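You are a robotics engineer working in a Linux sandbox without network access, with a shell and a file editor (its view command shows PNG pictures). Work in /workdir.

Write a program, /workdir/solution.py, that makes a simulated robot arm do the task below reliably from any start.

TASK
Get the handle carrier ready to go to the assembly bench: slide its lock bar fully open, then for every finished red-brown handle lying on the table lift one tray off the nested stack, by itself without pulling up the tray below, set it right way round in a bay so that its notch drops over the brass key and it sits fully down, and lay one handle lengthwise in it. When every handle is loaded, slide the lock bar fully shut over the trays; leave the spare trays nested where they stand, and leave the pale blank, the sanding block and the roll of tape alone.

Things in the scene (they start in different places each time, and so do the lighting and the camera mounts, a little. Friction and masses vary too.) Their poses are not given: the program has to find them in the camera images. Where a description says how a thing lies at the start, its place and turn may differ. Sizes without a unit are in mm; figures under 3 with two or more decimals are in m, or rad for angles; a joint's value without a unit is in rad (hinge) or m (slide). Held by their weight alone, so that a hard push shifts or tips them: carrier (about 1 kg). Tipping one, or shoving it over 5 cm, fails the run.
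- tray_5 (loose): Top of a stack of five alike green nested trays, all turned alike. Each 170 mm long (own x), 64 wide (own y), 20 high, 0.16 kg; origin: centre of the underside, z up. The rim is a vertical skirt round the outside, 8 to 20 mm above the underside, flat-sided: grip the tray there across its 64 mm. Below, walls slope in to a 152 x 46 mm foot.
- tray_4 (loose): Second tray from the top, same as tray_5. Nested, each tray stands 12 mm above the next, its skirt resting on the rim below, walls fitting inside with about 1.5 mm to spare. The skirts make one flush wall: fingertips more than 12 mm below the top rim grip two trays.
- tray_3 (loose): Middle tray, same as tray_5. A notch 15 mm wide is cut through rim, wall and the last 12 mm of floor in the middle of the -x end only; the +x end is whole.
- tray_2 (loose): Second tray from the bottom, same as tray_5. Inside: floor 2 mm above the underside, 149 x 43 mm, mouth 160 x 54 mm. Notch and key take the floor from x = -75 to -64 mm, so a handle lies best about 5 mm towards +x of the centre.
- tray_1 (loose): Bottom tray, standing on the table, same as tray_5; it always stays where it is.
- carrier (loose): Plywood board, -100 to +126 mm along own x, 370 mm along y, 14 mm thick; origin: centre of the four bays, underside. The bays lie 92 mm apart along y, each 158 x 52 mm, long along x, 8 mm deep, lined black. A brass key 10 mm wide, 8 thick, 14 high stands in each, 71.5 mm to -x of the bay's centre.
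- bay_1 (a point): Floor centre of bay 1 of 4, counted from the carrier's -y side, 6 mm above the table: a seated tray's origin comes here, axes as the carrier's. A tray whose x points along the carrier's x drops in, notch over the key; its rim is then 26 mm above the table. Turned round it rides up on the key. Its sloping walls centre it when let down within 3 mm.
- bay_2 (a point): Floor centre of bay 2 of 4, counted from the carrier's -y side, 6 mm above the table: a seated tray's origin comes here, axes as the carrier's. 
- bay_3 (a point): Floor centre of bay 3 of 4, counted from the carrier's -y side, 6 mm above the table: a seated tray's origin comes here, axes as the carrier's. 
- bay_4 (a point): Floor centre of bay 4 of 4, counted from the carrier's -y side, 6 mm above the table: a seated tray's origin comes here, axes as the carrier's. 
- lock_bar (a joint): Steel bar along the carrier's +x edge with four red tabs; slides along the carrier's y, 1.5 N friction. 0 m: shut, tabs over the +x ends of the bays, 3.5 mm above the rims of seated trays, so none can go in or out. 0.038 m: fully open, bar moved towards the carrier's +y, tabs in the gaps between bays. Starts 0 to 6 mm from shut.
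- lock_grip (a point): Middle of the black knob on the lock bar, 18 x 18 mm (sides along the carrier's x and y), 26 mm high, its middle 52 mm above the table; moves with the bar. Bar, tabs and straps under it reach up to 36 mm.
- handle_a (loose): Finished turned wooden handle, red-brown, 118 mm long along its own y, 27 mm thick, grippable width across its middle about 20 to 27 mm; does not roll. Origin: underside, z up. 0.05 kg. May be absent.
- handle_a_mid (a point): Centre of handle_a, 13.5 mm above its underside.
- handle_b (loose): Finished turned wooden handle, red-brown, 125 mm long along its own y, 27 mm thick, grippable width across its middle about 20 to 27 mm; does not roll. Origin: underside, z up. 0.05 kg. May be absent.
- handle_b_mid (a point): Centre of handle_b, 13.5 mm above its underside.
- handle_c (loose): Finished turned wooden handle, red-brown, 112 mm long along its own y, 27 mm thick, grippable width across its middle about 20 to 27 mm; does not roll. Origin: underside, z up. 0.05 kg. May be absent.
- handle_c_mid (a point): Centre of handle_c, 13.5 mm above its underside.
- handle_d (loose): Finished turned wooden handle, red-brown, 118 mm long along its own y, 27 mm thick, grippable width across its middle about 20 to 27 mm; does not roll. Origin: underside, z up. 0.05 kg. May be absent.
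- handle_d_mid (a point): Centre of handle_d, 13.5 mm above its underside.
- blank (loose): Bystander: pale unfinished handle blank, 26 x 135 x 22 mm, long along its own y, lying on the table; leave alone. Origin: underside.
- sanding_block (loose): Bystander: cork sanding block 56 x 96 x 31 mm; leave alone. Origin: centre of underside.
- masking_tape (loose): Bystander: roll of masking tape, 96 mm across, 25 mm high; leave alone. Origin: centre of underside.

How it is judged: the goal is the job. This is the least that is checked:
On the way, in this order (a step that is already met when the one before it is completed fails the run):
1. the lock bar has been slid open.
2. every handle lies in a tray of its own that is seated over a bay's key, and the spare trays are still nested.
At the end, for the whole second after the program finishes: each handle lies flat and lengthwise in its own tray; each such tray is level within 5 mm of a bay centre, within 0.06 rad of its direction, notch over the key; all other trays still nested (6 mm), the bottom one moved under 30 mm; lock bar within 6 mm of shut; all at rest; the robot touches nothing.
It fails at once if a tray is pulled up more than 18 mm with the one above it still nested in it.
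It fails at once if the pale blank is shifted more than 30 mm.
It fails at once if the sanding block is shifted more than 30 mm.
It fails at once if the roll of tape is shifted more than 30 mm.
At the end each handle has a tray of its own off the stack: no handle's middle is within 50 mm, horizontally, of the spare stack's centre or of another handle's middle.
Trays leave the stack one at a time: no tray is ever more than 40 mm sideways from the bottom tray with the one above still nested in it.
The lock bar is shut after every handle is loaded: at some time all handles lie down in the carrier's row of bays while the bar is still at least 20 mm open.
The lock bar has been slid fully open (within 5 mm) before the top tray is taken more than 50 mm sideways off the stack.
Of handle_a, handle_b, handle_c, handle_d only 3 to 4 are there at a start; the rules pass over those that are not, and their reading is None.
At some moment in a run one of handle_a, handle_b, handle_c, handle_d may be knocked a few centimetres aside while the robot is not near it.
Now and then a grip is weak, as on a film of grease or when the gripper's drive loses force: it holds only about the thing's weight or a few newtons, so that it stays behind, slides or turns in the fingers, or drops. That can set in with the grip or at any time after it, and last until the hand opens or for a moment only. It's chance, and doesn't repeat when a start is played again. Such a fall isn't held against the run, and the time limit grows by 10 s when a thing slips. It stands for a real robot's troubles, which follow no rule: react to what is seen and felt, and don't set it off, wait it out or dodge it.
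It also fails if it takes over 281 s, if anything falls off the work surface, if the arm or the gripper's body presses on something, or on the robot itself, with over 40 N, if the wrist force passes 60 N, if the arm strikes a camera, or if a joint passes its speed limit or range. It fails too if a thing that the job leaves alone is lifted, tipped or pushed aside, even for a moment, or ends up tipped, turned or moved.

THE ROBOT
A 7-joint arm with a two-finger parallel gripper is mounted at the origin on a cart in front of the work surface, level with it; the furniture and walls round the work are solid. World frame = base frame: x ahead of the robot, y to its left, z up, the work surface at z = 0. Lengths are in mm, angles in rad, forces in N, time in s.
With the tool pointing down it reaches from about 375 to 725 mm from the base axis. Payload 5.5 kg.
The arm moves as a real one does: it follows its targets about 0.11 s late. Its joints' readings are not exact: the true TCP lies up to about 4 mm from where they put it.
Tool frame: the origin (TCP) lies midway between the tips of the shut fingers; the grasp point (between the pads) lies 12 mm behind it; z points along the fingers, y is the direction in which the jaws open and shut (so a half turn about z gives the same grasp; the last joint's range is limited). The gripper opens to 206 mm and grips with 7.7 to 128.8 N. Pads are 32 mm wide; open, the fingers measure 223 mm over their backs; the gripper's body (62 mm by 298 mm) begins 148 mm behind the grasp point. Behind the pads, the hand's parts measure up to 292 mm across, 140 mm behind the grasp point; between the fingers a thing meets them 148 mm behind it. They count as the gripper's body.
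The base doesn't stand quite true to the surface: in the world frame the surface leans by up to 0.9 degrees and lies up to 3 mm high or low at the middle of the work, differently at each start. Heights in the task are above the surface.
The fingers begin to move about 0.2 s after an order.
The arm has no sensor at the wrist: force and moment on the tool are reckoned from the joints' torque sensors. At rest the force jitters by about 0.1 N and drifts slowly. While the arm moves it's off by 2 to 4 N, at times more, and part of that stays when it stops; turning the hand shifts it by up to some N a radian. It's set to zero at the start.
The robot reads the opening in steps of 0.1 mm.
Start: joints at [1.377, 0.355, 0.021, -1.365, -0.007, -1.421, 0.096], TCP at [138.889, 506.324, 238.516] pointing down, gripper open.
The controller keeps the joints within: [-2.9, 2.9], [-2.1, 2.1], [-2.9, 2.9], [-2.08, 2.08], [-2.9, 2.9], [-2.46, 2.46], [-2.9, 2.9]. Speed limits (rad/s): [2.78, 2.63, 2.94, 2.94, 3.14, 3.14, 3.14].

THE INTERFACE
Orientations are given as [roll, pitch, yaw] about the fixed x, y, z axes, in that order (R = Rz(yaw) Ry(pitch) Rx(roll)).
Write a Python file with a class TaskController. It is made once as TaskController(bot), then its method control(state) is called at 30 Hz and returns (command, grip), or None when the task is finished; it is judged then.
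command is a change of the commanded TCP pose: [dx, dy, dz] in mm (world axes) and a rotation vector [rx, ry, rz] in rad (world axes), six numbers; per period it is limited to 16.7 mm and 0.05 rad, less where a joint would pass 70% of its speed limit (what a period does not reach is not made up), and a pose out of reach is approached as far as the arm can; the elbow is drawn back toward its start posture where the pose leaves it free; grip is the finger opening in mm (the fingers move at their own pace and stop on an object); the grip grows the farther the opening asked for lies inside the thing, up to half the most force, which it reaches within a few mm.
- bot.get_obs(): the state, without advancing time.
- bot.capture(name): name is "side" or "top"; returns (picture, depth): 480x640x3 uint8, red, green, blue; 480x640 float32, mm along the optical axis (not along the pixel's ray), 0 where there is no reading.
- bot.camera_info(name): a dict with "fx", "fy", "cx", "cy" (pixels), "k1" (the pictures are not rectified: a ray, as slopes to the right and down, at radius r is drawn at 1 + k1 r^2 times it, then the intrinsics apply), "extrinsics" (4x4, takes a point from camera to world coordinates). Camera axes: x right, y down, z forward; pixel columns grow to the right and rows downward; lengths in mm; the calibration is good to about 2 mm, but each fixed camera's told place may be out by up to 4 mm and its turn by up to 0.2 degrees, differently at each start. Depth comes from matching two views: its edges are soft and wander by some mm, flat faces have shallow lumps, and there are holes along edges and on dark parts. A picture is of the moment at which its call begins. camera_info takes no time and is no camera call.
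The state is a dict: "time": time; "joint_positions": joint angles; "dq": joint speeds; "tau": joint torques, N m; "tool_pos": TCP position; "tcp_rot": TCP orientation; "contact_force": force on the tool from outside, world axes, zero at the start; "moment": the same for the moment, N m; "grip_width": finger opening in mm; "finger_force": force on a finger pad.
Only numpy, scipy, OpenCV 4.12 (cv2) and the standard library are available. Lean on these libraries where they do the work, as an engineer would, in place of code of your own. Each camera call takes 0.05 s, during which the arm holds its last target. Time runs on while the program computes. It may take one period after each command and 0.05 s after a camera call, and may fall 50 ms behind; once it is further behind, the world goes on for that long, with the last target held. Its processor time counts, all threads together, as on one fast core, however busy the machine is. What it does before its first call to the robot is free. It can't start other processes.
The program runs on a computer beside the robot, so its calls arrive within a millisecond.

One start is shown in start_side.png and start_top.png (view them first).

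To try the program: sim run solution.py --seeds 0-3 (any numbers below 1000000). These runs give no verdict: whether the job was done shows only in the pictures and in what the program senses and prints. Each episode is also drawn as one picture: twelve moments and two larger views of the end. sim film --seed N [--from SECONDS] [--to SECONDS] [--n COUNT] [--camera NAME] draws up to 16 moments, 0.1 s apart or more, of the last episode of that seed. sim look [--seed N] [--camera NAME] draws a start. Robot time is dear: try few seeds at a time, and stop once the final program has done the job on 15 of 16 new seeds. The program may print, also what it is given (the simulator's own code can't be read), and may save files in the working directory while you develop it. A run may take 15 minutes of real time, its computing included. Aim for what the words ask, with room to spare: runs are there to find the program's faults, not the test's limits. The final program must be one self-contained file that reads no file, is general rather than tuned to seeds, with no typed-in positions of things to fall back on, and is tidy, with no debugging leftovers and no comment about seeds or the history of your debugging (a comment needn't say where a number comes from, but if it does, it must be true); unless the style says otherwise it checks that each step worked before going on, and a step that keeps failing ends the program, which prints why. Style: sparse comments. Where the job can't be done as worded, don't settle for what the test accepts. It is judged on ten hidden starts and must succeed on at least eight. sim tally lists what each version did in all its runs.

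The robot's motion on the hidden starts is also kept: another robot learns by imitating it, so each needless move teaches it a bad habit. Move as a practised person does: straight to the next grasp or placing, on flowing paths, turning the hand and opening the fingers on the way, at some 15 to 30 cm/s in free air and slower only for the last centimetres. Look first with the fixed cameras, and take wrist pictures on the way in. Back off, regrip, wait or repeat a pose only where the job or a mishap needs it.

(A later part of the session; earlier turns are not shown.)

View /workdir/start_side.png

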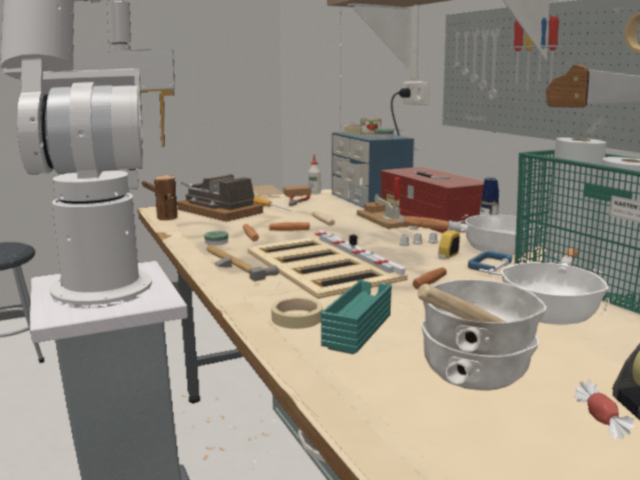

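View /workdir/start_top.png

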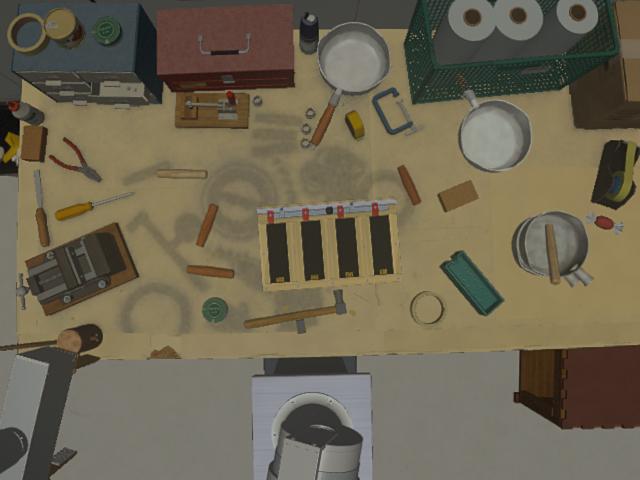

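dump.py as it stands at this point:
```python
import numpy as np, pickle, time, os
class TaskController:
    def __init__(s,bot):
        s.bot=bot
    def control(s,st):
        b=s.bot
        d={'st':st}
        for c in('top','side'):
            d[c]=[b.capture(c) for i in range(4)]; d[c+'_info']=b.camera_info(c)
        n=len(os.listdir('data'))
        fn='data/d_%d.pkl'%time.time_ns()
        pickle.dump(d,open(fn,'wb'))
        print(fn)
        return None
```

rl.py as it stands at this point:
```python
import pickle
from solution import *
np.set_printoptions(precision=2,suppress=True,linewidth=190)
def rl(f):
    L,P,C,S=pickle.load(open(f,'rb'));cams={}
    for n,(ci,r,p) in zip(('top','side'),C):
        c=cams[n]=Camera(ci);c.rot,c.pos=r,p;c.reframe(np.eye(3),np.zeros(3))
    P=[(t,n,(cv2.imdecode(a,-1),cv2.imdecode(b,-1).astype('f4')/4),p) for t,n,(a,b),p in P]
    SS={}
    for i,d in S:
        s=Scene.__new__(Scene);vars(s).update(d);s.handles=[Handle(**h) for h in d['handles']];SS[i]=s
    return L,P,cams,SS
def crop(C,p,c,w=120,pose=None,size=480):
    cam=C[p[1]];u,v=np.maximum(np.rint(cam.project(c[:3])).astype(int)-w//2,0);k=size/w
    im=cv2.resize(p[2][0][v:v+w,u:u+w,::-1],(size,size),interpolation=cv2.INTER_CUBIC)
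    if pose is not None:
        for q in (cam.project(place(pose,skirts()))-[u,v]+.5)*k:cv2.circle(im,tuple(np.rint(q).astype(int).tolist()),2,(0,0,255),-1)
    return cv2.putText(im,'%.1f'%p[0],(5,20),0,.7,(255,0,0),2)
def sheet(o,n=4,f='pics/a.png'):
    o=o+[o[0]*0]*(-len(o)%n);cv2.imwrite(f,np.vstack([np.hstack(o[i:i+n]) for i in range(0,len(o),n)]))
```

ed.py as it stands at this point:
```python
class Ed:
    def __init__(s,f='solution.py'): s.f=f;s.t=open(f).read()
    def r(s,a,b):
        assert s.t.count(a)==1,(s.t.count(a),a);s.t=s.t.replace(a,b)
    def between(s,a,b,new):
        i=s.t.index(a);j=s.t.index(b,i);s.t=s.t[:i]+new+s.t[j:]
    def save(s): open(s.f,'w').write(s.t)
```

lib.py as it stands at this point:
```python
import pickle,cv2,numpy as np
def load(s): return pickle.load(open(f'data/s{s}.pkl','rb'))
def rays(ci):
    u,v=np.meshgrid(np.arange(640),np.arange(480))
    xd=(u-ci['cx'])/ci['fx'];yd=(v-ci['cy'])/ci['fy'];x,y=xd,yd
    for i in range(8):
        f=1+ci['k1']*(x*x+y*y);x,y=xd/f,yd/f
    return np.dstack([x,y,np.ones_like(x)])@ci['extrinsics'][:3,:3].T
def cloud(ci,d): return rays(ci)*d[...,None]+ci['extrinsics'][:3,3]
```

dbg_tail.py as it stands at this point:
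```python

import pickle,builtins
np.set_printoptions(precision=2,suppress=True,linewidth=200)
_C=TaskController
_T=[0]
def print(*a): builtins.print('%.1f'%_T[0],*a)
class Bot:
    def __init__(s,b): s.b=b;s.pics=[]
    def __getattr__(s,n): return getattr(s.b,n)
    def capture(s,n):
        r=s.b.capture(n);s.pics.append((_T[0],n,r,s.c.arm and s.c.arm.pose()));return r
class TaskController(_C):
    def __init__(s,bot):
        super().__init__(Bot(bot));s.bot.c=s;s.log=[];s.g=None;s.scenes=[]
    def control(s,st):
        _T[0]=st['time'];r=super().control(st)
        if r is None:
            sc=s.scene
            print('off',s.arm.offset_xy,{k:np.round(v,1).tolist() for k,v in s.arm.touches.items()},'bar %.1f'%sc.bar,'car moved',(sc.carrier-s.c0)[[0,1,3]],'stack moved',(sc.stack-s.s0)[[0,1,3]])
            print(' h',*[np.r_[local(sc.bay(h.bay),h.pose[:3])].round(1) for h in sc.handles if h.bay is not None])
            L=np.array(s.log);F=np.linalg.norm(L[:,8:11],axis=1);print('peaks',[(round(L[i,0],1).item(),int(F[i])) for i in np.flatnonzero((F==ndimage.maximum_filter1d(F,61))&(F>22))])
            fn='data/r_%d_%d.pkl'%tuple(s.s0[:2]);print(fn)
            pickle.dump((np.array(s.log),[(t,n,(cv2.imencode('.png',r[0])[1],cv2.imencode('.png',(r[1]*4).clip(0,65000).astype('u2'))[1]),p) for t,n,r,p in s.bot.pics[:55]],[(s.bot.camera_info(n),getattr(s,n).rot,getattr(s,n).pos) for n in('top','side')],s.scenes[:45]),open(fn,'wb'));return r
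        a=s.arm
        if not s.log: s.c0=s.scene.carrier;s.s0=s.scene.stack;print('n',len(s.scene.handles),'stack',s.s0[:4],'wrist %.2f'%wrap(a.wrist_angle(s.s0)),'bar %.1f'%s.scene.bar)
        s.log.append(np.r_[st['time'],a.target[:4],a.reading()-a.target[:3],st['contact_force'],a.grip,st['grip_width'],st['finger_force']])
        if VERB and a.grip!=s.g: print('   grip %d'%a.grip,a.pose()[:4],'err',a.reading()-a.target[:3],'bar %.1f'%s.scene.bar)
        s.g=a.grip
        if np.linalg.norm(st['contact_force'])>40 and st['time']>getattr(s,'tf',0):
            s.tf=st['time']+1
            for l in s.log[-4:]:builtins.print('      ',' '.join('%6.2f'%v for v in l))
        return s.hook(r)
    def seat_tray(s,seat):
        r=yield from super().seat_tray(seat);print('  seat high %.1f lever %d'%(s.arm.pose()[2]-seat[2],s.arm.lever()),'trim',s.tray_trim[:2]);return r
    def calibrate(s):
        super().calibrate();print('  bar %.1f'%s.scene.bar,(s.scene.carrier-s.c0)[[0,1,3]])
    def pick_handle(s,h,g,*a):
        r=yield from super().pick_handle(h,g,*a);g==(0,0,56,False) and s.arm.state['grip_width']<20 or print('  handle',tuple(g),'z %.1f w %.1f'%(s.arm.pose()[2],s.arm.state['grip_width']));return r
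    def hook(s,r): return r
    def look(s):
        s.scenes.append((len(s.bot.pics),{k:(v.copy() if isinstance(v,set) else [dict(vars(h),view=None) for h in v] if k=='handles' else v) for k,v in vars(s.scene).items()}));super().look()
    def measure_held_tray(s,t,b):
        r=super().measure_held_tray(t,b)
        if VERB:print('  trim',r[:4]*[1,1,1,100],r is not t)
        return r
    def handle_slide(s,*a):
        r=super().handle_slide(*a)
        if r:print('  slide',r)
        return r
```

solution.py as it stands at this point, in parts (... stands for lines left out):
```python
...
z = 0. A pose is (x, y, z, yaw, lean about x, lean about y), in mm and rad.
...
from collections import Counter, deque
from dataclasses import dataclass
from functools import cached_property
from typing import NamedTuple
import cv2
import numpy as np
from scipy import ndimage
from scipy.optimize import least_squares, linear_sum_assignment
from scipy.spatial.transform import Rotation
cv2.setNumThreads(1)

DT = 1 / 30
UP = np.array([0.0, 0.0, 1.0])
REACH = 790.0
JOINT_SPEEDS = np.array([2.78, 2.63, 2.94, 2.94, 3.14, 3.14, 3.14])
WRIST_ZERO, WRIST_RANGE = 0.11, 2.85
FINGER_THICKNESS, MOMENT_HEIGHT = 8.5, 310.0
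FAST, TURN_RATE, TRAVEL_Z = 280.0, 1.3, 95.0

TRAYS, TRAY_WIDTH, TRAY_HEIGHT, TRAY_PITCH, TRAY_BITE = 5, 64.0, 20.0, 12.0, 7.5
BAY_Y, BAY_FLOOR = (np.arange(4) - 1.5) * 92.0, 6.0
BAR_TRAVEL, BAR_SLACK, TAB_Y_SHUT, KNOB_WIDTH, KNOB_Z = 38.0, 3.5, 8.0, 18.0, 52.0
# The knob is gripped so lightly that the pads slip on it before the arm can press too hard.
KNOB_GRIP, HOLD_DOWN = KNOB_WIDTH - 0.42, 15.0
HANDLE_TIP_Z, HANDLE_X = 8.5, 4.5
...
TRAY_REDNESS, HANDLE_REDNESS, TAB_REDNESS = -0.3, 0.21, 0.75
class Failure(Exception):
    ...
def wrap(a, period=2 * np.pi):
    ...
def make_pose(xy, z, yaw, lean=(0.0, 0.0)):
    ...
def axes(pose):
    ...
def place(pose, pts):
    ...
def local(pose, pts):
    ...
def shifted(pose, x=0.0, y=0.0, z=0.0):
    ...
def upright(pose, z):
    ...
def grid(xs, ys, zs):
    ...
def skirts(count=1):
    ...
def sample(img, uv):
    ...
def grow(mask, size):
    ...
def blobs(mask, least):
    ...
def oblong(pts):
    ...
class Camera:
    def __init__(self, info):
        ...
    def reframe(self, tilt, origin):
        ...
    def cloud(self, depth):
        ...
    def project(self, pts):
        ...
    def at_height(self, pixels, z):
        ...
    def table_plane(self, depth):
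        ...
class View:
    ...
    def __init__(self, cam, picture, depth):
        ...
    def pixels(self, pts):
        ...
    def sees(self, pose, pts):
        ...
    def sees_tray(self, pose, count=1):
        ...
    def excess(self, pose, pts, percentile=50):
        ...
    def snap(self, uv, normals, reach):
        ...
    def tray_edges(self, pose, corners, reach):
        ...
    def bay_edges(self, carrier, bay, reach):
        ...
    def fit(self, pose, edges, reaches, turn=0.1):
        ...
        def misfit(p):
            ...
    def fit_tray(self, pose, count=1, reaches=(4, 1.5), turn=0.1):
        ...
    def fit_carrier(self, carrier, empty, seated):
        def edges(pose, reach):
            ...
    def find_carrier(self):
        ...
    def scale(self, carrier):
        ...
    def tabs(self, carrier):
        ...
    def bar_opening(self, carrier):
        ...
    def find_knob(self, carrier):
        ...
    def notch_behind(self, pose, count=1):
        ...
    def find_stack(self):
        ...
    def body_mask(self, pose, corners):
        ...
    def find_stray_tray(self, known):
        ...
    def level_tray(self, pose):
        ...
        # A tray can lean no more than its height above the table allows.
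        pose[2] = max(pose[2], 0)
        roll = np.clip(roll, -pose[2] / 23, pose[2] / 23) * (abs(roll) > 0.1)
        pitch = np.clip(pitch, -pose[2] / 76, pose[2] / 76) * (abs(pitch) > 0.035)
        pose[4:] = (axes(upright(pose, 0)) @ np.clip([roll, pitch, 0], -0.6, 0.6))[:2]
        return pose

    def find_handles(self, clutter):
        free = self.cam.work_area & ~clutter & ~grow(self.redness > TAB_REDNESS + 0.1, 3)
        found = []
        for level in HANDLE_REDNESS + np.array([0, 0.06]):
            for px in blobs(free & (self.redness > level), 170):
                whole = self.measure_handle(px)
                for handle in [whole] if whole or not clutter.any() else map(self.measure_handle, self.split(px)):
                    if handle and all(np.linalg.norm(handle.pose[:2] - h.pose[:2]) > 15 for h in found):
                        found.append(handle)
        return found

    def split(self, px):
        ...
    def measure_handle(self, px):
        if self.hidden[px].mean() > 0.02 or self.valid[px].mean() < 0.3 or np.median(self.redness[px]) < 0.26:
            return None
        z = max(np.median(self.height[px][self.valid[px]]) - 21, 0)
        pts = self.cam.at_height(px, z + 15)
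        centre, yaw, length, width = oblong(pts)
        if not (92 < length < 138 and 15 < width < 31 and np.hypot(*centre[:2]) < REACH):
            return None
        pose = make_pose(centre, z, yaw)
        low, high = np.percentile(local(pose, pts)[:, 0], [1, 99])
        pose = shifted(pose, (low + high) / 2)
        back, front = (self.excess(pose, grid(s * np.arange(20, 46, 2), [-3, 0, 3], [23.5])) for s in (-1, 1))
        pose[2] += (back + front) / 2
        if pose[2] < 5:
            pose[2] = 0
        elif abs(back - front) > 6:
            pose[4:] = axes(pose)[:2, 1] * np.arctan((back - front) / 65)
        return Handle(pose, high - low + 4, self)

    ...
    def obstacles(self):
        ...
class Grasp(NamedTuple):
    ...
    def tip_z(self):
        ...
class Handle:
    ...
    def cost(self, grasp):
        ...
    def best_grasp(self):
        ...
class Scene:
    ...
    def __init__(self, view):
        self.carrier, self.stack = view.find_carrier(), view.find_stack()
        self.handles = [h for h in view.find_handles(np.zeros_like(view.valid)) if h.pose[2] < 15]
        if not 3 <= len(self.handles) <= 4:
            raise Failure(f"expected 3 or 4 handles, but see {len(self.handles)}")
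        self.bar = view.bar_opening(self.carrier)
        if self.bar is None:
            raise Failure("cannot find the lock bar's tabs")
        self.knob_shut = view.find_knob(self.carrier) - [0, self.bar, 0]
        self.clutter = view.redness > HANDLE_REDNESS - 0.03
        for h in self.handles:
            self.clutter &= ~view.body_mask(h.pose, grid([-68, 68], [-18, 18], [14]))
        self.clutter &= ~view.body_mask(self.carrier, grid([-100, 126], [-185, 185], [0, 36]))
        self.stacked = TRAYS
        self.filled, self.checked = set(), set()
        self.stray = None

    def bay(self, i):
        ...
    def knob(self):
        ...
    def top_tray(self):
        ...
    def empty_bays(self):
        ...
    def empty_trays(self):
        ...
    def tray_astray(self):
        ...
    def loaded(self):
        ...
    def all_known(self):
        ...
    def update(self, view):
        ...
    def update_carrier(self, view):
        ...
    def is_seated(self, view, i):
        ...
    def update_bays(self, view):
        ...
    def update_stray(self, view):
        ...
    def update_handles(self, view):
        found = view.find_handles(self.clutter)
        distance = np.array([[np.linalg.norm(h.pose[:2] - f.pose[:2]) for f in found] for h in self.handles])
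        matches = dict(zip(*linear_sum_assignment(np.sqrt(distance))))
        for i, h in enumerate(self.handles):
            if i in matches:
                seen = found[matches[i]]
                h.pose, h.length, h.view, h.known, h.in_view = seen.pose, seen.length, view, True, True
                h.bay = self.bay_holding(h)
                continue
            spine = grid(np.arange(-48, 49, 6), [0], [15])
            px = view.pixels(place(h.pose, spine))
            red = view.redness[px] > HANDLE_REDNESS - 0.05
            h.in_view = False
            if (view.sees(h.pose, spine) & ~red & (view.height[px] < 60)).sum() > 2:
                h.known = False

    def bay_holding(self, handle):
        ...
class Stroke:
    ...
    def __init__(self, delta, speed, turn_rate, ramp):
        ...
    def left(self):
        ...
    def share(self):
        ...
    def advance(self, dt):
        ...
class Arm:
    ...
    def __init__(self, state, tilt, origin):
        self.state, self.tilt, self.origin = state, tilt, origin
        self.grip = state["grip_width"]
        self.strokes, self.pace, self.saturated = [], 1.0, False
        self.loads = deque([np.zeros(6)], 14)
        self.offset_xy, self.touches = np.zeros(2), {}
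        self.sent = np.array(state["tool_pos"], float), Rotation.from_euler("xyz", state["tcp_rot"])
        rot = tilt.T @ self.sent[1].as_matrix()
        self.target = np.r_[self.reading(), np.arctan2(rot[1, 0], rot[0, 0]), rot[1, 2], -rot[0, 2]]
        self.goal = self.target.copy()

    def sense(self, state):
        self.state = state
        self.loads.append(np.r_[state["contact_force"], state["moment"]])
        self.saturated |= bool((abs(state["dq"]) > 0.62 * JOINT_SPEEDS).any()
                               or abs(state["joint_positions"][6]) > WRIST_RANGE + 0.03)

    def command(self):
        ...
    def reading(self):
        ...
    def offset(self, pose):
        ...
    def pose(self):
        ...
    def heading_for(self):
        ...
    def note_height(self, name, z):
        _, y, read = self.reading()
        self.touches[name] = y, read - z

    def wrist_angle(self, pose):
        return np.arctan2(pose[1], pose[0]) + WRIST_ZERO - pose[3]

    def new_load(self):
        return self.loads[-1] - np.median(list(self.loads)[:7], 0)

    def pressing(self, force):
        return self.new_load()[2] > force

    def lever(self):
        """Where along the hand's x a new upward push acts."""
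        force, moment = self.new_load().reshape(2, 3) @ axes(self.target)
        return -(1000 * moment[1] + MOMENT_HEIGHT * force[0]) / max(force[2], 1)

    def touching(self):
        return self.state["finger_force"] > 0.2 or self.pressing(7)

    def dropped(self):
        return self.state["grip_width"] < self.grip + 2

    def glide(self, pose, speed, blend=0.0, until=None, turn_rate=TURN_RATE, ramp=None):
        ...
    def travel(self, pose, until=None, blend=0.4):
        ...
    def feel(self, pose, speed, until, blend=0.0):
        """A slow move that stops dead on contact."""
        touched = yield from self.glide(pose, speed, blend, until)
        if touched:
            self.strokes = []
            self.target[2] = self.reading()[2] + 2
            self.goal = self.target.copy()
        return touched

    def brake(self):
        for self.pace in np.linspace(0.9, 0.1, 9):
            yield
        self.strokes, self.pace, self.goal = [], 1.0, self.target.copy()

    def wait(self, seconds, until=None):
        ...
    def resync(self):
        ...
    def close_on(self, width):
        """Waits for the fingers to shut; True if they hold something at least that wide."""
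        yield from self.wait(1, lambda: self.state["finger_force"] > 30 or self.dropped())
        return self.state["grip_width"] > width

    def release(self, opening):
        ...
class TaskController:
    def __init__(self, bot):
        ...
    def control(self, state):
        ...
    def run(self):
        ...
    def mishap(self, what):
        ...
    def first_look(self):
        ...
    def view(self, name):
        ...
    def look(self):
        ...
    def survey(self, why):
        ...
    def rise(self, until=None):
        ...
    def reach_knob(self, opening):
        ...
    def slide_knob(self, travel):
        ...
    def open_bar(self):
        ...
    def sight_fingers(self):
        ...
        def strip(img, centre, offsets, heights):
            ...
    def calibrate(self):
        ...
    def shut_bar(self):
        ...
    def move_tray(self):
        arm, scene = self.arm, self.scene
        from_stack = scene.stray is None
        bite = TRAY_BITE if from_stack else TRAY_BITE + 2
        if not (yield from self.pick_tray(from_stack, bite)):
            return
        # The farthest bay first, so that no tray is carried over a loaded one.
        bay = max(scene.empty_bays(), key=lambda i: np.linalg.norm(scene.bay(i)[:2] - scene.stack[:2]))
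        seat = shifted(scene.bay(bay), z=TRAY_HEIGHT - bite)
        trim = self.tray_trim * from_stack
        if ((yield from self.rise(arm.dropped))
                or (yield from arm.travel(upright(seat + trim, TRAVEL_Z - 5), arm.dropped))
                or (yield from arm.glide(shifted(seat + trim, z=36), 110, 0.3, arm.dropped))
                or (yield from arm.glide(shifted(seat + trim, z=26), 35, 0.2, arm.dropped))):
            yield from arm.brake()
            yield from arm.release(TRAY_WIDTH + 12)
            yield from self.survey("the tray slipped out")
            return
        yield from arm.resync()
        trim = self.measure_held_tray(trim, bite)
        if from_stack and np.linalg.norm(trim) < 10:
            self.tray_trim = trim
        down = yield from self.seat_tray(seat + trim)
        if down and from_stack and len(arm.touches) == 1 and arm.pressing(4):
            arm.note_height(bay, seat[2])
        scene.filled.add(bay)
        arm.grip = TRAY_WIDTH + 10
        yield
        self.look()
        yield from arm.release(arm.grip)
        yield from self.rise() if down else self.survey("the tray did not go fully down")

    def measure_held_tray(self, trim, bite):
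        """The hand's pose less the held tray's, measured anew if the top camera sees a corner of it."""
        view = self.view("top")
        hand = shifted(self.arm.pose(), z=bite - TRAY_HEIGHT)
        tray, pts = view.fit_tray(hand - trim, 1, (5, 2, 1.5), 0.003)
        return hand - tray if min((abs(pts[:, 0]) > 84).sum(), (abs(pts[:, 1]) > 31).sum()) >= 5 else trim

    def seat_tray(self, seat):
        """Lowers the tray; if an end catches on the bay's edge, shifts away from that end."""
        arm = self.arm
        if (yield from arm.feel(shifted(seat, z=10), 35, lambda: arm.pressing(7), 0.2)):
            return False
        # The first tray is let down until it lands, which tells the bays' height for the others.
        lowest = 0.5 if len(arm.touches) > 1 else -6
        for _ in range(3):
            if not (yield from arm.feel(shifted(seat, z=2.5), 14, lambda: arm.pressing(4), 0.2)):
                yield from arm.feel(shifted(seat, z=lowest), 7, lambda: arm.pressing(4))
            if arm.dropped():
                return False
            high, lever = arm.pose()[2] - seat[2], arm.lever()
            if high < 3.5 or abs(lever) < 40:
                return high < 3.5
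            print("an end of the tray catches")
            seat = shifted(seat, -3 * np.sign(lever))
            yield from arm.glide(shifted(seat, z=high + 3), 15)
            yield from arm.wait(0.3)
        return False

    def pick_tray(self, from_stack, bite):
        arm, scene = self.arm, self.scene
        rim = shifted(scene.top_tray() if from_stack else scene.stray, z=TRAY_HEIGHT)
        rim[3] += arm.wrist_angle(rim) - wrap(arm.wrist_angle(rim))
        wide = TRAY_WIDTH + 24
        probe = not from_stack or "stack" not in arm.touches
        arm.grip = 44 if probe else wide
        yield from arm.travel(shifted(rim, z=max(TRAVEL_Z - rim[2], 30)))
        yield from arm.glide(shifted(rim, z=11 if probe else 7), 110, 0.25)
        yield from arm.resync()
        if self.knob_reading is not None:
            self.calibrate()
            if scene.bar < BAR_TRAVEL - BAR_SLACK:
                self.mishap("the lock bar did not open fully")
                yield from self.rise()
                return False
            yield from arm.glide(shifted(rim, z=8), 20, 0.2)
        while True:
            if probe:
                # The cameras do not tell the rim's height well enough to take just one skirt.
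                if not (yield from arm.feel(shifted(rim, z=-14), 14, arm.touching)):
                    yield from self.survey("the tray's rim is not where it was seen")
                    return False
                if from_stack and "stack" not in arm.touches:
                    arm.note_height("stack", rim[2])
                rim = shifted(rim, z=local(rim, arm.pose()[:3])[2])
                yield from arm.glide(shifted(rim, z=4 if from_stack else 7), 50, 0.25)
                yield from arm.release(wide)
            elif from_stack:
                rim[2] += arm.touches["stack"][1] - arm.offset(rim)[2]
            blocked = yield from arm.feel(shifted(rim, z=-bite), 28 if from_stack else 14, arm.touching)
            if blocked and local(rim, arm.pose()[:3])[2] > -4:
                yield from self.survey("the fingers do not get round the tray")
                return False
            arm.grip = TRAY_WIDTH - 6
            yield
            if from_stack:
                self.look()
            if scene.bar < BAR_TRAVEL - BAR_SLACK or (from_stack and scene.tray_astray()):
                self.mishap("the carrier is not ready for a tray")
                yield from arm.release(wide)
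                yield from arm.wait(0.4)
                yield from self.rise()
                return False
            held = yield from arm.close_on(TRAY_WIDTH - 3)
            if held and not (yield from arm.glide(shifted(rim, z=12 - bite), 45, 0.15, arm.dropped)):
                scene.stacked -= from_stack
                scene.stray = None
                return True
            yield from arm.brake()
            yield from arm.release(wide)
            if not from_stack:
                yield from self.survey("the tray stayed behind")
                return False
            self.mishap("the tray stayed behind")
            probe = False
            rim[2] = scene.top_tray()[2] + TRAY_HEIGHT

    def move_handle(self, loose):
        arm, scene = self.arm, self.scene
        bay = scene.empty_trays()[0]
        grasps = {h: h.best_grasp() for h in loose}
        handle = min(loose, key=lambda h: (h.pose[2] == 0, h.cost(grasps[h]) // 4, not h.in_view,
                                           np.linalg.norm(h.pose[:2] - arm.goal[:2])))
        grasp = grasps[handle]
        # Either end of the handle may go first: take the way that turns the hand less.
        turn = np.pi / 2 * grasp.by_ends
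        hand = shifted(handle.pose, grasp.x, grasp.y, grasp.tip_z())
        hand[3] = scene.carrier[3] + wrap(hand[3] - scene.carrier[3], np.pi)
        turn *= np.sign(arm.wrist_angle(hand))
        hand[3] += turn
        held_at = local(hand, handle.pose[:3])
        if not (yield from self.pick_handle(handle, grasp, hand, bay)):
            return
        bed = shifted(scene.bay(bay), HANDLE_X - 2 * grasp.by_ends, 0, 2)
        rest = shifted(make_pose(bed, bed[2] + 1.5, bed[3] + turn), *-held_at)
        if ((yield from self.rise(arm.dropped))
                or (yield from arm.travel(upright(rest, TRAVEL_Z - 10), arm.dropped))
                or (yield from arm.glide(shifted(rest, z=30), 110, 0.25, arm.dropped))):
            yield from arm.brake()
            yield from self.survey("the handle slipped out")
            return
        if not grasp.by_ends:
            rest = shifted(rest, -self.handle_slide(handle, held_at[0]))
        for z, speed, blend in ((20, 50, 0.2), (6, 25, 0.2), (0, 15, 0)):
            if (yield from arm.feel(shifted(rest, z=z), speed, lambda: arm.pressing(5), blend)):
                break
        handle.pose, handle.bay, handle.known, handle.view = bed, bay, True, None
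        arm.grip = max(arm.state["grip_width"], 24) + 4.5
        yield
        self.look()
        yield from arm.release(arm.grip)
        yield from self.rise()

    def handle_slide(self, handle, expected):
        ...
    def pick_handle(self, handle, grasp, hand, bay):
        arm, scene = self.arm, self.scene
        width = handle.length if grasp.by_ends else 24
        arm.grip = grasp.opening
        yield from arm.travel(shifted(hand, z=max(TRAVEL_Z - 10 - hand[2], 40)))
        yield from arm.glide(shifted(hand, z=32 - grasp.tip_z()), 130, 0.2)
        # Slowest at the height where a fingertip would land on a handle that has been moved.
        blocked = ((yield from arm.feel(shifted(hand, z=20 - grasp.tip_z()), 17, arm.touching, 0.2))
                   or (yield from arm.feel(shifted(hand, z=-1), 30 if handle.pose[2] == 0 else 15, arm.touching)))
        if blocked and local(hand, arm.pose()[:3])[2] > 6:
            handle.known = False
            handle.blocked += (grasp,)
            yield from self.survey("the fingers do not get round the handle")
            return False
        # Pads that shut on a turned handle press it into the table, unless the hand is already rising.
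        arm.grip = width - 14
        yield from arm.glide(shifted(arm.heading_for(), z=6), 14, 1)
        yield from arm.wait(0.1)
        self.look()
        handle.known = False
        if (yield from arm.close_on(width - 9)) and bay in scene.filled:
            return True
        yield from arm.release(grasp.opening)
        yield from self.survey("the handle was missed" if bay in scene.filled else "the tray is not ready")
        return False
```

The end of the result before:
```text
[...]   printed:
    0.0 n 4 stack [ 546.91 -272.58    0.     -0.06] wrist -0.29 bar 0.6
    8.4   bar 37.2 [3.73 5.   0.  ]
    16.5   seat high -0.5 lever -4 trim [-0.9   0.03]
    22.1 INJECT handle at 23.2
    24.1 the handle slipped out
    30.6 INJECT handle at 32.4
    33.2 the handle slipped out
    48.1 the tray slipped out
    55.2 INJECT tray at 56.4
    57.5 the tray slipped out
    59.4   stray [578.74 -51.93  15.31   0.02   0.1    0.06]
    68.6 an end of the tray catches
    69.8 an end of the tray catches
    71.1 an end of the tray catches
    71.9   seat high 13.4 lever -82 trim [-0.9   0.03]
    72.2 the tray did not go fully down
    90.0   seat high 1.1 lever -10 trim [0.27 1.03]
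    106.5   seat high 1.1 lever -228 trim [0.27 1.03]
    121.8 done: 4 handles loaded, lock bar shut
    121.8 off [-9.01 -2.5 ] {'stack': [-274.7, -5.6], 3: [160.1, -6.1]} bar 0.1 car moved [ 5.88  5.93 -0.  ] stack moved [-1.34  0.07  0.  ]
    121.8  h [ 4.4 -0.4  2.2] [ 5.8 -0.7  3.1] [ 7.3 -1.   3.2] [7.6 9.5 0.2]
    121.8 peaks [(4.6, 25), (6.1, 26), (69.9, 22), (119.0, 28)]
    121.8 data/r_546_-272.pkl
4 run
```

```bash
cd /workdir; for s in 20 41 33 38; do sim run dump.py --seeds $s; done > o.txt; python3 - <<'E'
import re,os
from rl import *
from lib import load
for s,f in re.findall(r'seed (\d+):.*?(data/d_\d+.pkl)',open('o.txt').read(),re.S): os.rename(f,f'data/s{s}.pkl')
o=[]
for s in(20,41,33,38):
  D=load(s);cam=Camera(D['top_info']);cam.reframe(*cam.table_plane(D['top'][0][1]));v=View(cam,*D['top'][0]);t=[]
  for px in blobs((v.redness>.13)&cam.work_area,150):
    c,y,l,w=oblong(cam.at_height(px,15))
    if np.hypot(*c[:2])<790:t.append('(%d %d|%d %d r%.2f h%d)'%(*c[:2],l,w,np.median(v.redness[px]),np.median(v.height[px])))
  print(s,*t)
  if s in(20,41):o+=[cv2.resize(a[90:380,20:540],None,fx=1.8,fy=1.8) for a in(D['top'][0][0][...,::-1],cv2.applyColorMap(np.clip(v.redness*500,0,255).astype('u1'),cv2.COLORMAP_TURBO))]
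sheet(o,2)
for s in range(12):
  D=load(s);cam=Camera(D['top_info']);cam.reframe(*cam.table_plane(D['top'][0][1]));v=View(cam,*D['top'][0]);t=[]
  for px in blobs((v.redness>.11)&cam.work_area,150):
    c,y,l,w=oblong(cam.at_height(px,15))
    if np.hypot(*c[:2])<790 and l<200:t.append('(%d %d r%.2f)'%(l,w,np.median(v.redness[px])))
  print(s,*t)
E
```

View /workdir/pics/a.png

```text
20 (688 -299|96 53 r0.17 h28) (564 -429|107 18 r0.25 h23) (537 395|124 23 r0.32 h20) (435 543|333 151 r0.21 h29) (409 388|115 24 r0.40 h19) (303 41|226 11 r0.15 h18) (253 629|226 54 r0.19 h113)
41 (652 -284|119 21 r0.25 h21) (525 312|113 23 r0.39 h19) (431 550|331 147 r0.23 h28) (509 387|109 23 r0.42 h20) (366 349|113 24 r0.41 h22) (302 58|235 16 r0.15 h17) (253 638|219 53 r0.18 h128)
33 (604 -321|120 23 r0.33 h21) (559 319|114 24 r0.40 h18) (549 -276|95 53 r0.19 h27) (436 549|331 150 r0.22 h29) (470 386|115 24 r0.40 h19) (304 43|227 13 r0.15 h17) (253 637|212 57 r0.20 h126)
38 (551 -298|124 91 r0.18 h24) (532 337|108 24 r0.38 h18) (435 556|333 148 r0.21 h28) (496 256|114 24 r0.36 h20) (351 440|124 23 r0.31 h21) (305 50|162 12 r0.14 h16) (254 669|200 50 r0.16 h137)
0 (100 54 r0.18) (115 23 r0.40) (108 22 r0.42) (121 22 r0.32)
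1 (100 54 r0.19) (122 24 r0.37) (114 24 r0.45) (115 24 r0.44) (110 24 r0.46)
2 (108 23 r0.44) (121 23 r0.35) (115 24 r0.42)
3 (99 53 r0.19) (114 23 r0.40) (108 23 r0.42) (118 23 r0.40)
4 (115 25 r0.41) (122 24 r0.33) (116 24 r0.41)
5 (97 55 r0.19) (114 25 r0.41) (122 25 r0.33) (115 24 r0.41)
6 (95 54 r0.16) (122 23 r0.30) (115 24 r0.33) (113 25 r0.36) (108 24 r0.36)
7 (98 54 r0.19) (122 24 r0.33) (109 24 r0.43) (116 24 r0.41) (116 24 r0.41)
8 (99 53 r0.19) (116 24 r0.41) (121 24 r0.34) (114 25 r0.41) (109 24 r0.44)
9 (98 54 r0.19) (110 24 r0.43) (115 24 r0.41) (114 25 r0.41) (122 24 r0.33)
10 (100 53 r0.18) (113 24 r0.44) (108 23 r0.38) (116 23 r0.38)
11 (99 54 r0.19) (114 24 r0.43) (122 24 r0.35) (114 24 r0.42) (109 23 r0.44)
```

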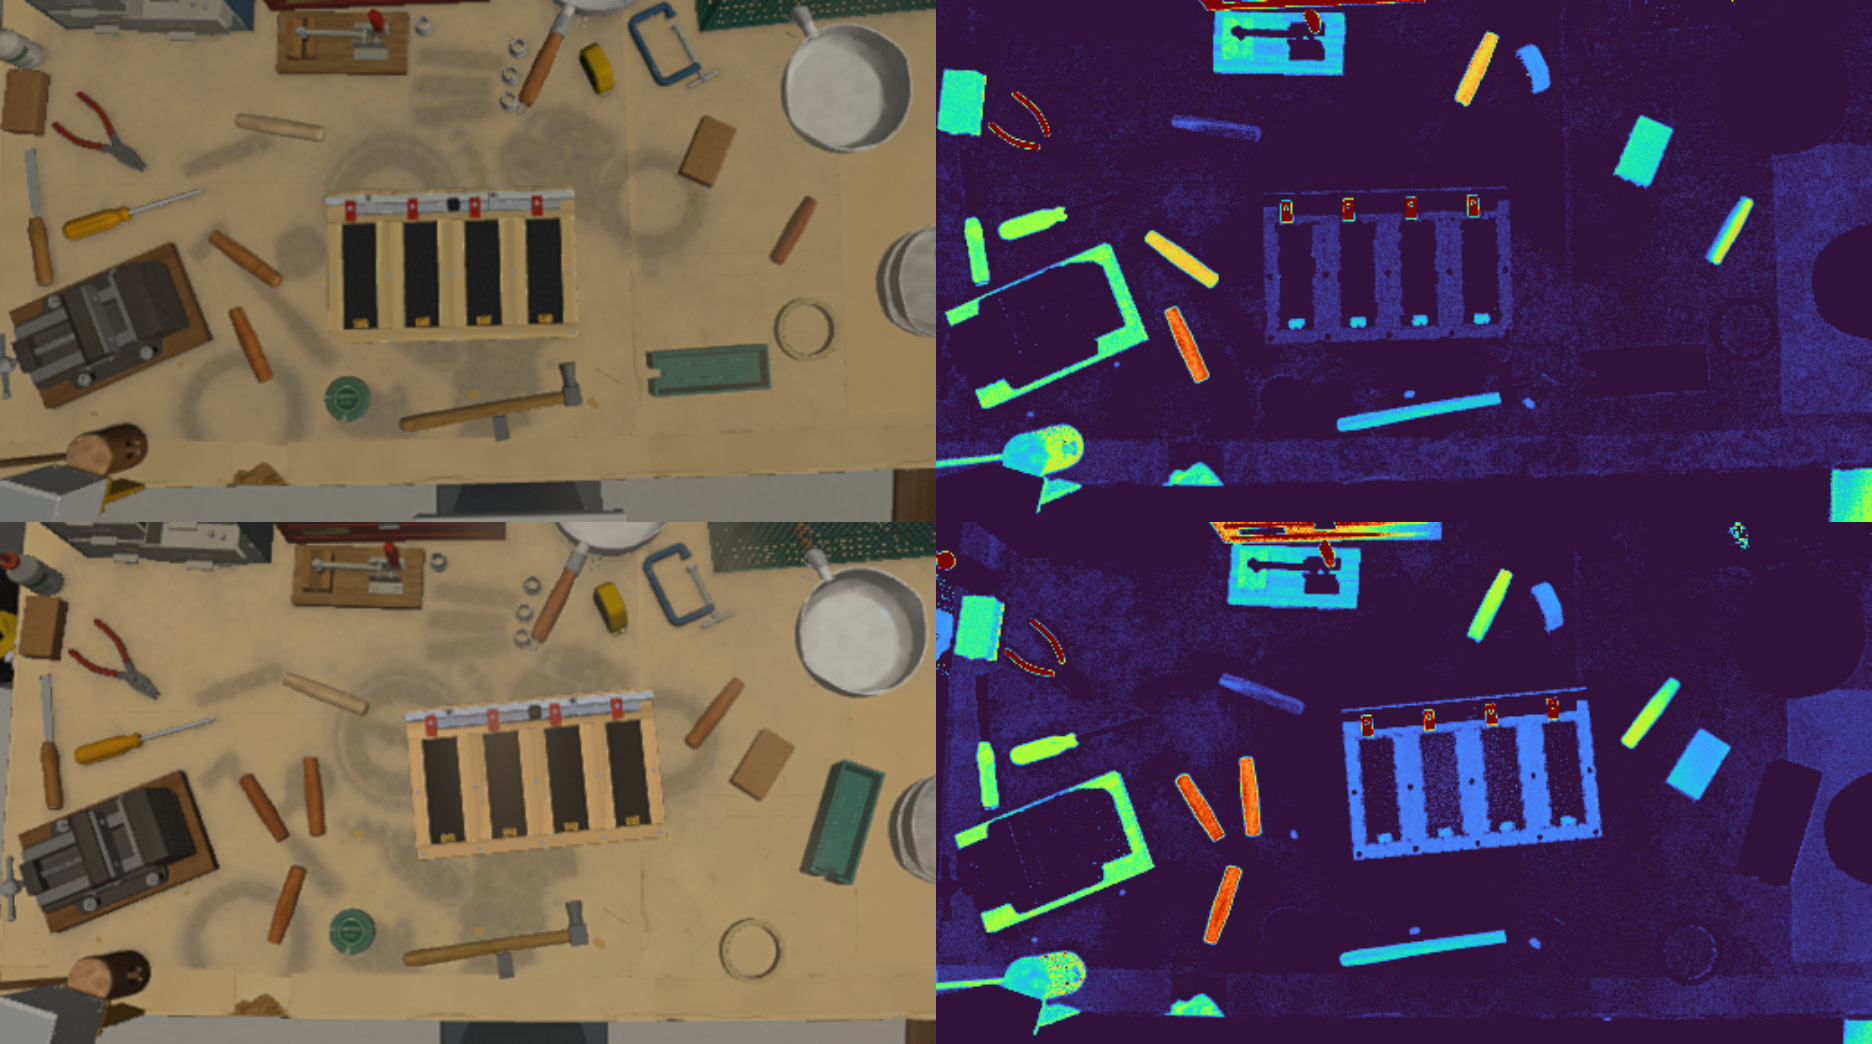

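```bash
cd /workdir; sed -i 's/range(4)/range(1)/' dump.py; sim run dump.py --seeds 44-91 > o.txt; python3 - <<'E'
import re,os
for s,f in re.findall(r'seed (\d+):.*?(data/d_\d+.pkl)',open('o.txt').read(),re.S): os.rename(f,f'data/s{s}.pkl')
from ed import Ed
e=Ed()
e.between("    def find_handles","    def split",'''    def find_handles(self, clutter=None):
        """Tries several thresholds, as glare pales a handle and a brown neighbour merges with it."""
        free = self.cam.work_area & ~grow(self.redness > TAB_REDNESS + 0.1, 3)
        if clutter is not None:
            free &= ~clutter
        patches = [(px, least) for level, least in ((HANDLE_REDNESS, 0.29), (0.14, 0.22), (0.09, 0.17), (0.26, 0.29))
                   for px in blobs(free & (self.redness > level), 170)]
        if clutter is not None:
            patches += [(part, least) for px, least in patches if 520 < len(px[0]) < 1200 for part in self.split(px)]
        found = []
        for px, least in patches:
            centre = self.cam.at_height(px, 15).mean(0)
            if (np.median(self.redness[px]) > least
                    and all(np.linalg.norm(centre[:2] - h.pose[:2]) > 17 for h in found)):
                found += filter(None, [self.measure_handle(px)])
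        return found

    def lies_free(self, handle):
        """Whether bare table shows on every side, unlike round a brown part of some tool."""
        beyond = handle.length / 2 + np.array([14, 18, 22])
        margins = [grid(np.arange(-50, 51, 4), [24 * s, 28 * s], [0]) for s in (-1, 1)]
        margins += [grid(beyond * s, [-4, 0, 4], [0]) for s in (-1, 1)]
        bare = [self.excess(upright(handle.pose, 14), pts, 25) < -5 for pts in margins]
        return handle.pose[2] < 10 and all(bare[:2]) and any(bare[2:])

''')
e.r(" or np.median(self.redness[px]) < 0.26:",":")
e.r("view.find_handles(np.zeros_like(view.valid)) if h.pose[2] < 15]","view.find_handles() if view.lies_free(h)]")
e.r("self.clutter = view.redness > HANDLE_REDNESS - 0.03","self.clutter = view.hidden | grow(cv2.medianBlur(view.redness, 3) > 0.11, 3)")
e.r("grid([-68, 68], [-18, 18], [14])","grid([-72, 72], [-22, 22], [14])")
e.r("grid([-100, 126], [-185, 185], [0, 36])","grid([-106, 132], [-191, 191], [0, 36])")
e.r("red = view.redness[px] > HANDLE_REDNESS - 0.05","red = view.redness[px] > HANDLE_REDNESS / 2")
# drops, seating
e.r('''        return self.state["grip_width"] < self.grip + 2
''','''        return self.shut() or max(self.pad_forces) < 0.02

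    def shut(self):
        return self.state["grip_width"] < self.grip + 2
''')
e.r('''> 30 or self.dropped())''','''> 30 or self.shut())''')
e.r("self.loads = deque([np.zeros(6)], 14)","self.lifts, self.pad_forces = deque([0.0], 14), deque([0.0], 2)")
e.r('''self.loads.append(np.r_[state["contact_force"], state["moment"]])''','''self.lifts.append(state["contact_force"][2])
        self.pad_forces.append(state["finger_force"])''')
e.between("    def new_load","    def touching",'''    def pressing(self, force):
        return self.lifts[-1] - np.median(list(self.lifts)[:7]) > force

    def landed(self):
        return self.pressing(5) or self.dropped()

''')
e.r("FINGER_THICKNESS, MOMENT_HEIGHT = 8.5, 310.0","FINGER_THICKNESS = 8.5")
e.between("        if touched:\n","    def brake",'''        if touched:
            self.ease(2)
        return touched

    def ease(self, lift):
        """Stops, aiming a little higher so that the arm does not creep on downwards."""
        self.strokes = []
        self.target[2] = self.reading()[2] + lift
        self.goal = self.target.copy()

''')
e.between("    def seat_tray","    def pick_tray",'''    def seat_tray(self, seat):
        """Lowers the held tray; True if it goes fully down."""
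        arm = self.arm
        if (yield from arm.feel(shifted(seat, z=11), 30, arm.landed, 0.2)):
            return False
        free = np.median(arm.lifts)
        # The first tray is let down until it lands, which tells the bays' height for the others.
        bottom = shifted(seat, z=0.5 if len(arm.touches) > 1 else -6)
        if not (yield from arm.feel(shifted(seat, z=2.5), 13, arm.landed, 0.2)):
            yield from arm.feel(bottom, 7, arm.landed)
        if arm.pose()[2] > seat[2] + 3.5 and not arm.dropped():
            # A tray that has tipped in the fingers comes level under a light push.
            yield from arm.feel(bottom, 6, lambda: arm.lifts[-1] > free + 20 or arm.dropped())
        arm.ease(1)
        return arm.pose()[2] < seat[2] + 3.5 and not arm.dropped()

''')
e.r("shifted(seat + trim, z=26), 35,","shifted(seat + trim, z=26), 33,")
e.r("shifted(rim, z=-14), 14, arm.touching","shifted(rim, z=-14), 11, arm.touching")
e.r("28 if from_stack else 14","28 if from_stack else 12")
e.r("shifted(rim, z=8), 20, 0.2","shifted(rim, z=7), 20, 0.2")
e.r('''        for z, speed, blend in ((20, 50, 0.2), (6, 25, 0.2), (0, 15, 0)):
            if (yield from arm.feel(shifted(rest, z=z), speed, lambda: arm.pressing(5), blend)):
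                break
''','''        for z, speed, blend in ((17, 45, 0.2), (5, 19, 0.2), (0, 14, 0)):
            if (yield from arm.feel(shifted(rest, z=z), speed, arm.landed, blend)):
                break
        if arm.pose()[2] > rest[2] + 7:
            yield from arm.release(max(arm.state["grip_width"], 24) + 4.5)
            yield from self.survey("the handle did not go fully down")
            return
        arm.ease(0)
''')
e.r("z=20 - grasp.tip_z()), 17,","z=20 - grasp.tip_z()), 16,")
e.save()
e=Ed('dbg_tail.py');e.r(" lever %d'%(s.arm.pose()[2]-seat[2],s.arm.lever())","'%(s.arm.pose()[2]-seat[2])");e.save()
E
cat > pt.py <<'E'
from rl import *
from lib import load
import time
for s in [*range(12),20,33,38,41,*range(44,92)]:
  D=load(s);cam=Camera(D['top_info']);cam.reframe(*cam.table_plane(D['top'][0][1]));v=View(cam,*D['top'][0])
  try:sc=Scene(v)
  except Failure as e:print(s,e);continue
  px=lambda pose,p:v.pixels(place(pose,p))
  g=np.percentile(v.redness[px(sc.stack,grid(range(-60,80,3),range(-29,30,2),[66]))],95)
  b=max(np.percentile(v.light[px(sc.bay(i),grid(range(-60,70,3),range(-20,21,3),[0]))],97) for i in range(4))
  t=min(np.median(v.redness[px(sc.carrier,grid([84,88,91],y+8+sc.bar+np.array([-2,2]),[33]))]) for y in BAY_Y)
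  k=v.light[px(sc.knob(),[[0,0,13]])][0]
  gaps=[20*(1-v.green[px(sc.top_tray(),p)].mean())-v.excess(sc.top_tray(),p) for p in(grid(e*np.arange(68,84,2),np.arange(-5,6,2),[17]) for e in(-1,1))]
  t0=time.time();n=len(v.find_handles(sc.clutter));t0=time.time()-t0
  print(s,'g%.2f b%.2f t%.2f k%.2f notch %d'%(g,b,t,k,gaps[0]-gaps[1]),sc.knob_shut[:2],len(v.find_handles()),n,[(int(h.length),int(100*np.median(v.redness[px(h.pose,grid(range(-45,45,3),[-6,0,6],[15]))]))) for h in sc.handles],'%dms'%(t0*1e3))
E
python3 pt.py
```

```text
0 g-0.79 b0.22 t1.16 k0.21 notch 59 [96.61 -8.07] 3 3 [(118, 40), (112, 42), (124, 32)] 8ms
1 g-0.69 b0.22 t1.39 k0.21 notch 27 [97.09 -7.88] 4 4 [(124, 38), (117, 45), (118, 46), (112, 48)] 9ms
2 g-0.80 b0.20 t1.35 k0.28 notch 39 [96.32 -8.13] 3 3 [(110, 45), (123, 35), (118, 43)] 8ms
3 g-0.61 b0.21 t0.83 k0.33 notch 30 [97.35 -7.26] 3 3 [(117, 41), (112, 42), (117, 40)] 7ms
4 g-0.77 b0.20 t1.24 k0.29 notch 31 [95.87 -7.4 ] 3 3 [(117, 40), (125, 33), (119, 40)] 7ms
5 g-0.56 b0.20 t1.08 k0.35 notch 42 [95.78 -7.12] 3 3 [(116, 41), (125, 33), (117, 41)] 9ms
6 g-0.32 b0.36 t0.81 k0.39 notch 28 [97.33 -7.37] 4 4 [(124, 29), (116, 33), (116, 36), (110, 36)] 9ms
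7 g-0.73 b0.21 t1.10 k0.34 notch 38 [97.39 -7.83] 4 4 [(125, 33), (111, 43), (119, 41), (117, 41)] 9ms
8 g-0.61 b0.21 t1.08 k0.34 notch 13 [96.66 -8.12] 4 4 [(118, 42), (123, 33), (118, 42), (111, 43)] 7ms
9 g-0.64 b0.22 t1.00 k0.32 notch 63 [96.42 -7.97] 4 4 [(112, 43), (119, 41), (118, 41), (125, 33)] 11ms
10 g-0.44 b0.33 t1.01 k0.32 notch 40 [96.39 -7.59] 3 3 [(116, 44), (112, 39), (119, 39)] 9ms
11 g-0.81 b0.21 t1.64 k0.18 notch 49 [96.76 -7.86] 4 4 [(118, 43), (123, 35), (117, 42), (111, 45)] 8ms
20 g-0.10 b0.23 t1.44 k0.18 notch 32 [97.79 -7.17] 3 3 [(126, 32), (117, 40), (111, 26)] 7ms
33 g-0.79 b0.21 t1.43 k0.21 notch 34 [97.13 -7.9 ] 3 3 [(123, 33), (117, 41), (119, 40)] 8ms
38 g-0.41 b0.32 t1.07 k0.36 notch 61 [97.59 -8.56] 4 4 [(111, 38), (118, 35), (118, 37), (125, 31)] 9ms
41 g-0.33 b0.49 t0.53 k0.47 notch 15 [96.09 -7.95] 4 4 [(117, 39), (112, 42), (117, 41), (124, 26)] 8ms
44 g-0.76 b0.21 t1.72 k0.20 notch 27 [97.26 -8.56] 3 3 [(119, 42), (118, 43), (112, 44)] 8ms
45 g-0.83 b0.22 t1.50 k0.18 notch 25 [96.49 -7.8 ] 4 4 [(124, 34), (110, 42), (118, 42), (119, 40)] 8ms
46 g-0.12 b0.33 t1.21 k0.29 notch 50 [96.77 -7.47] 3 3 [(118, 41), (118, 41), (123, 33)] 8ms
47 g-0.70 b0.22 t1.01 k0.29 notch 33 [96.48 -8.24] 4 4 [(124, 34), (117, 40), (118, 41), (110, 42)] 8ms
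48 g-0.70 b0.22 t1.24 k0.30 notch 55 [96.87 -7.92] 3 3 [(119, 41), (119, 41), (125, 33)] 8ms
49 g-0.30 b0.32 t1.00 k0.32 notch 48 [97.46 -7.83] 3 3 [(118, 36), (111, 36), (122, 29)] 7ms
50 g-0.79 b0.21 t1.28 k0.17 notch 72 [97.54 -8.28] 3 3 [(118, 40), (121, 33), (113, 43)] 7ms
51 g-0.65 b0.22 t1.22 k0.32 notch 62 [97.37 -7.32] 3 3 [(119, 40), (117, 40), (123, 33)] 8ms
52 g-0.85 b0.20 t1.39 k0.18 notch 56 [97.24 -7.91] 4 4 [(123, 32), (118, 38), (112, 41), (119, 39)] 8ms
53 g-0.73 b0.21 t1.22 k0.20 notch 34 [96.71 -7.74] 3 3 [(112, 45), (125, 36), (117, 44)] 8ms
54 g-0.28 b0.39 t0.79 k0.44 notch 50 [97.19 -7.82] 4 4 [(116, 34), (116, 31), (112, 34), (125, 28)] 8ms
55 g-0.68 b0.21 t1.04 k0.29 notch 15 [97.42 -7.94] 3 3 [(118, 42), (126, 34), (118, 42)] 6ms
56 g-0.80 b0.21 t1.40 k0.18 notch 32 [96.84 -7.43] 4 4 [(111, 44), (116, 42), (118, 42), (124, 34)] 9ms
57 g-0.78 b0.22 t1.18 k0.28 notch 57 [96.53 -7.63] 3 3 [(117, 41), (113, 43), (116, 41)] 8ms
58 g-0.17 b0.37 t0.91 k0.37 notch 42 [96.31 -8.27] 3 3 [(116, 33), (117, 32), (124, 28)] 7ms
59 g-0.81 b0.36 t0.95 k0.34 notch 40 [96.8  -7.77] 3 3 [(119, 40), (118, 38), (124, 33)] 8ms
60 g-0.69 b0.35 t1.07 k0.36 notch 41 [96.45 -8.14] 4 4 [(117, 33), (119, 39), (110, 33), (125, 28)] 9ms
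61 g-0.70 b0.22 t0.87 k0.35 notch 64 [97.26 -7.56] 4 4 [(118, 40), (124, 33), (118, 41), (112, 42)] 8ms
62 g-0.71 b0.21 t1.27 k0.22 notch 40 [96.27 -7.91] 4 4 [(111, 43), (123, 33), (117, 41), (118, 41)] 8ms
63 g-0.28 b0.35 t0.87 k0.36 notch 33 [97.24 -7.95] 4 4 [(118, 35), (118, 35), (112, 35), (126, 28)] 8ms
64 g-0.59 b0.21 t0.89 k0.35 notch 51 [96.3  -7.11] 3 3 [(111, 43), (118, 41), (123, 33)] 8ms
65 g-0.70 b0.20 t1.29 k0.19 notch 42 [96.55 -7.74] 4 4 [(112, 42), (118, 40), (117, 40), (125, 32)] 8ms
66 g-0.23 b0.21 t1.22 k0.34 notch 33 [97.45 -7.38] 4 4 [(120, 41), (118, 33), (111, 43), (125, 33)] 10ms
67 g-0.79 b0.21 t1.51 k0.24 notch 16 [96.83 -8.47] 4 4 [(113, 43), (118, 42), (123, 33), (118, 41)] 9ms
68 g-0.37 b0.35 t1.03 k0.33 notch 10 [97.11 -7.68] 3 3 [(117, 34), (119, 33), (125, 29)] 8ms
69 g-0.49 b0.35 t0.92 k0.40 notch 34 [96.98 -7.45] 4 4 [(110, 35), (117, 39), (117, 34), (124, 29)] 8ms
70 g-0.39 b0.36 t1.01 k0.33 notch 25 [96.56 -7.95] 3 3 [(110, 34), (117, 34), (124, 29)] 9ms
71 cannot find the stack of trays
72 g-0.25 b0.34 t0.91 k0.32 notch 51 [96.17 -8.18] 3 3 [(118, 35), (109, 34), (116, 35)] 8ms
73 g-0.83 b0.20 t1.23 k0.24 notch 26 [96.28 -7.79] 4 4 [(124, 33), (117, 41), (118, 41), (111, 43)] 8ms
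74 g-0.70 b0.23 t1.61 k0.17 notch 10 [98.19 -8.42] 4 4 [(119, 43), (117, 44), (113, 45), (125, 36)] 10ms
75 g-0.68 b0.22 t0.85 k0.33 notch 13 [96.82 -7.42] 4 4 [(119, 42), (123, 34), (112, 44), (116, 41)] 13ms
76 g-0.83 b0.23 t1.53 k0.20 notch 28 [95.91 -7.97] 3 3 [(110, 41), (116, 40), (123, 32)] 8ms
77 g-0.64 b0.21 t1.57 k0.19 notch 18 [97.49 -7.66] 3 3 [(118, 42), (111, 44), (119, 43)] 7ms
78 g-0.82 b0.21 t1.11 k0.29 notch 28 [97.   -8.14] 3 3 [(116, 41), (117, 41), (112, 43)] 7ms
79 g-0.21 b0.51 t0.75 k0.46 notch 60 [96.93 -7.47] 4 4 [(112, 33), (117, 33), (118, 33), (123, 29)] 10ms
80 g-0.75 b0.22 t1.16 k0.26 notch 27 [96.44 -7.49] 4 4 [(119, 41), (125, 33), (119, 41), (112, 43)] 10ms
81 g-0.33 b0.35 t0.82 k0.34 notch 55 [96.44 -7.75] 3 3 [(123, 30), (119, 36), (109, 35)] 7ms
82 g-0.73 b0.22 t0.98 k0.28 notch 58 [96.56 -7.77] 3 3 [(111, 44), (117, 41), (118, 41)] 8ms
83 g-0.32 b0.37 t0.95 k0.40 notch 32 [95.83 -8.16] 3 3 [(117, 34), (119, 34), (111, 34)] 8ms
84 g-0.60 b0.31 t1.19 k0.23 notch 63 [97.16 -8.34] 4 4 [(116, 41), (124, 33), (119, 41), (114, 42)] 9ms
85 g-0.25 b0.34 t0.93 k0.36 notch 38 [96.42 -8.49] 3 3 [(117, 36), (118, 34), (114, 41)] 8ms
86 g-0.19 b0.38 t0.87 k0.34 notch 19 [96.06 -7.28] 4 4 [(118, 33), (110, 31), (117, 29), (126, 27)] 11ms
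87 g-0.74 b0.22 t1.55 k0.22 notch 54 [96.49 -8.37] 4 4 [(124, 37), (115, 44), (111, 46), (118, 44)] 9ms
88 g-0.72 b0.21 t0.98 k0.25 notch 17 [97.07 -7.88] 3 3 [(119, 40), (112, 42), (124, 33)] 10ms
89 g-0.75 b0.21 t1.24 k0.23 notch 24 [96.59 -7.52] 4 4 [(116, 41), (118, 42), (123, 33), (111, 43)] 9ms
90 g-0.32 b0.38 t1.04 k0.38 notch 65 [97.69 -7.65] 4 4 [(117, 32), (118, 32), (112, 32), (125, 26)] 9ms
91 g-0.71 b0.23 t1.33 k0.28 notch 37 [96.68 -7.85] 4 4 [(110, 43), (119, 41), (123, 33), (118, 41)] 8ms
```

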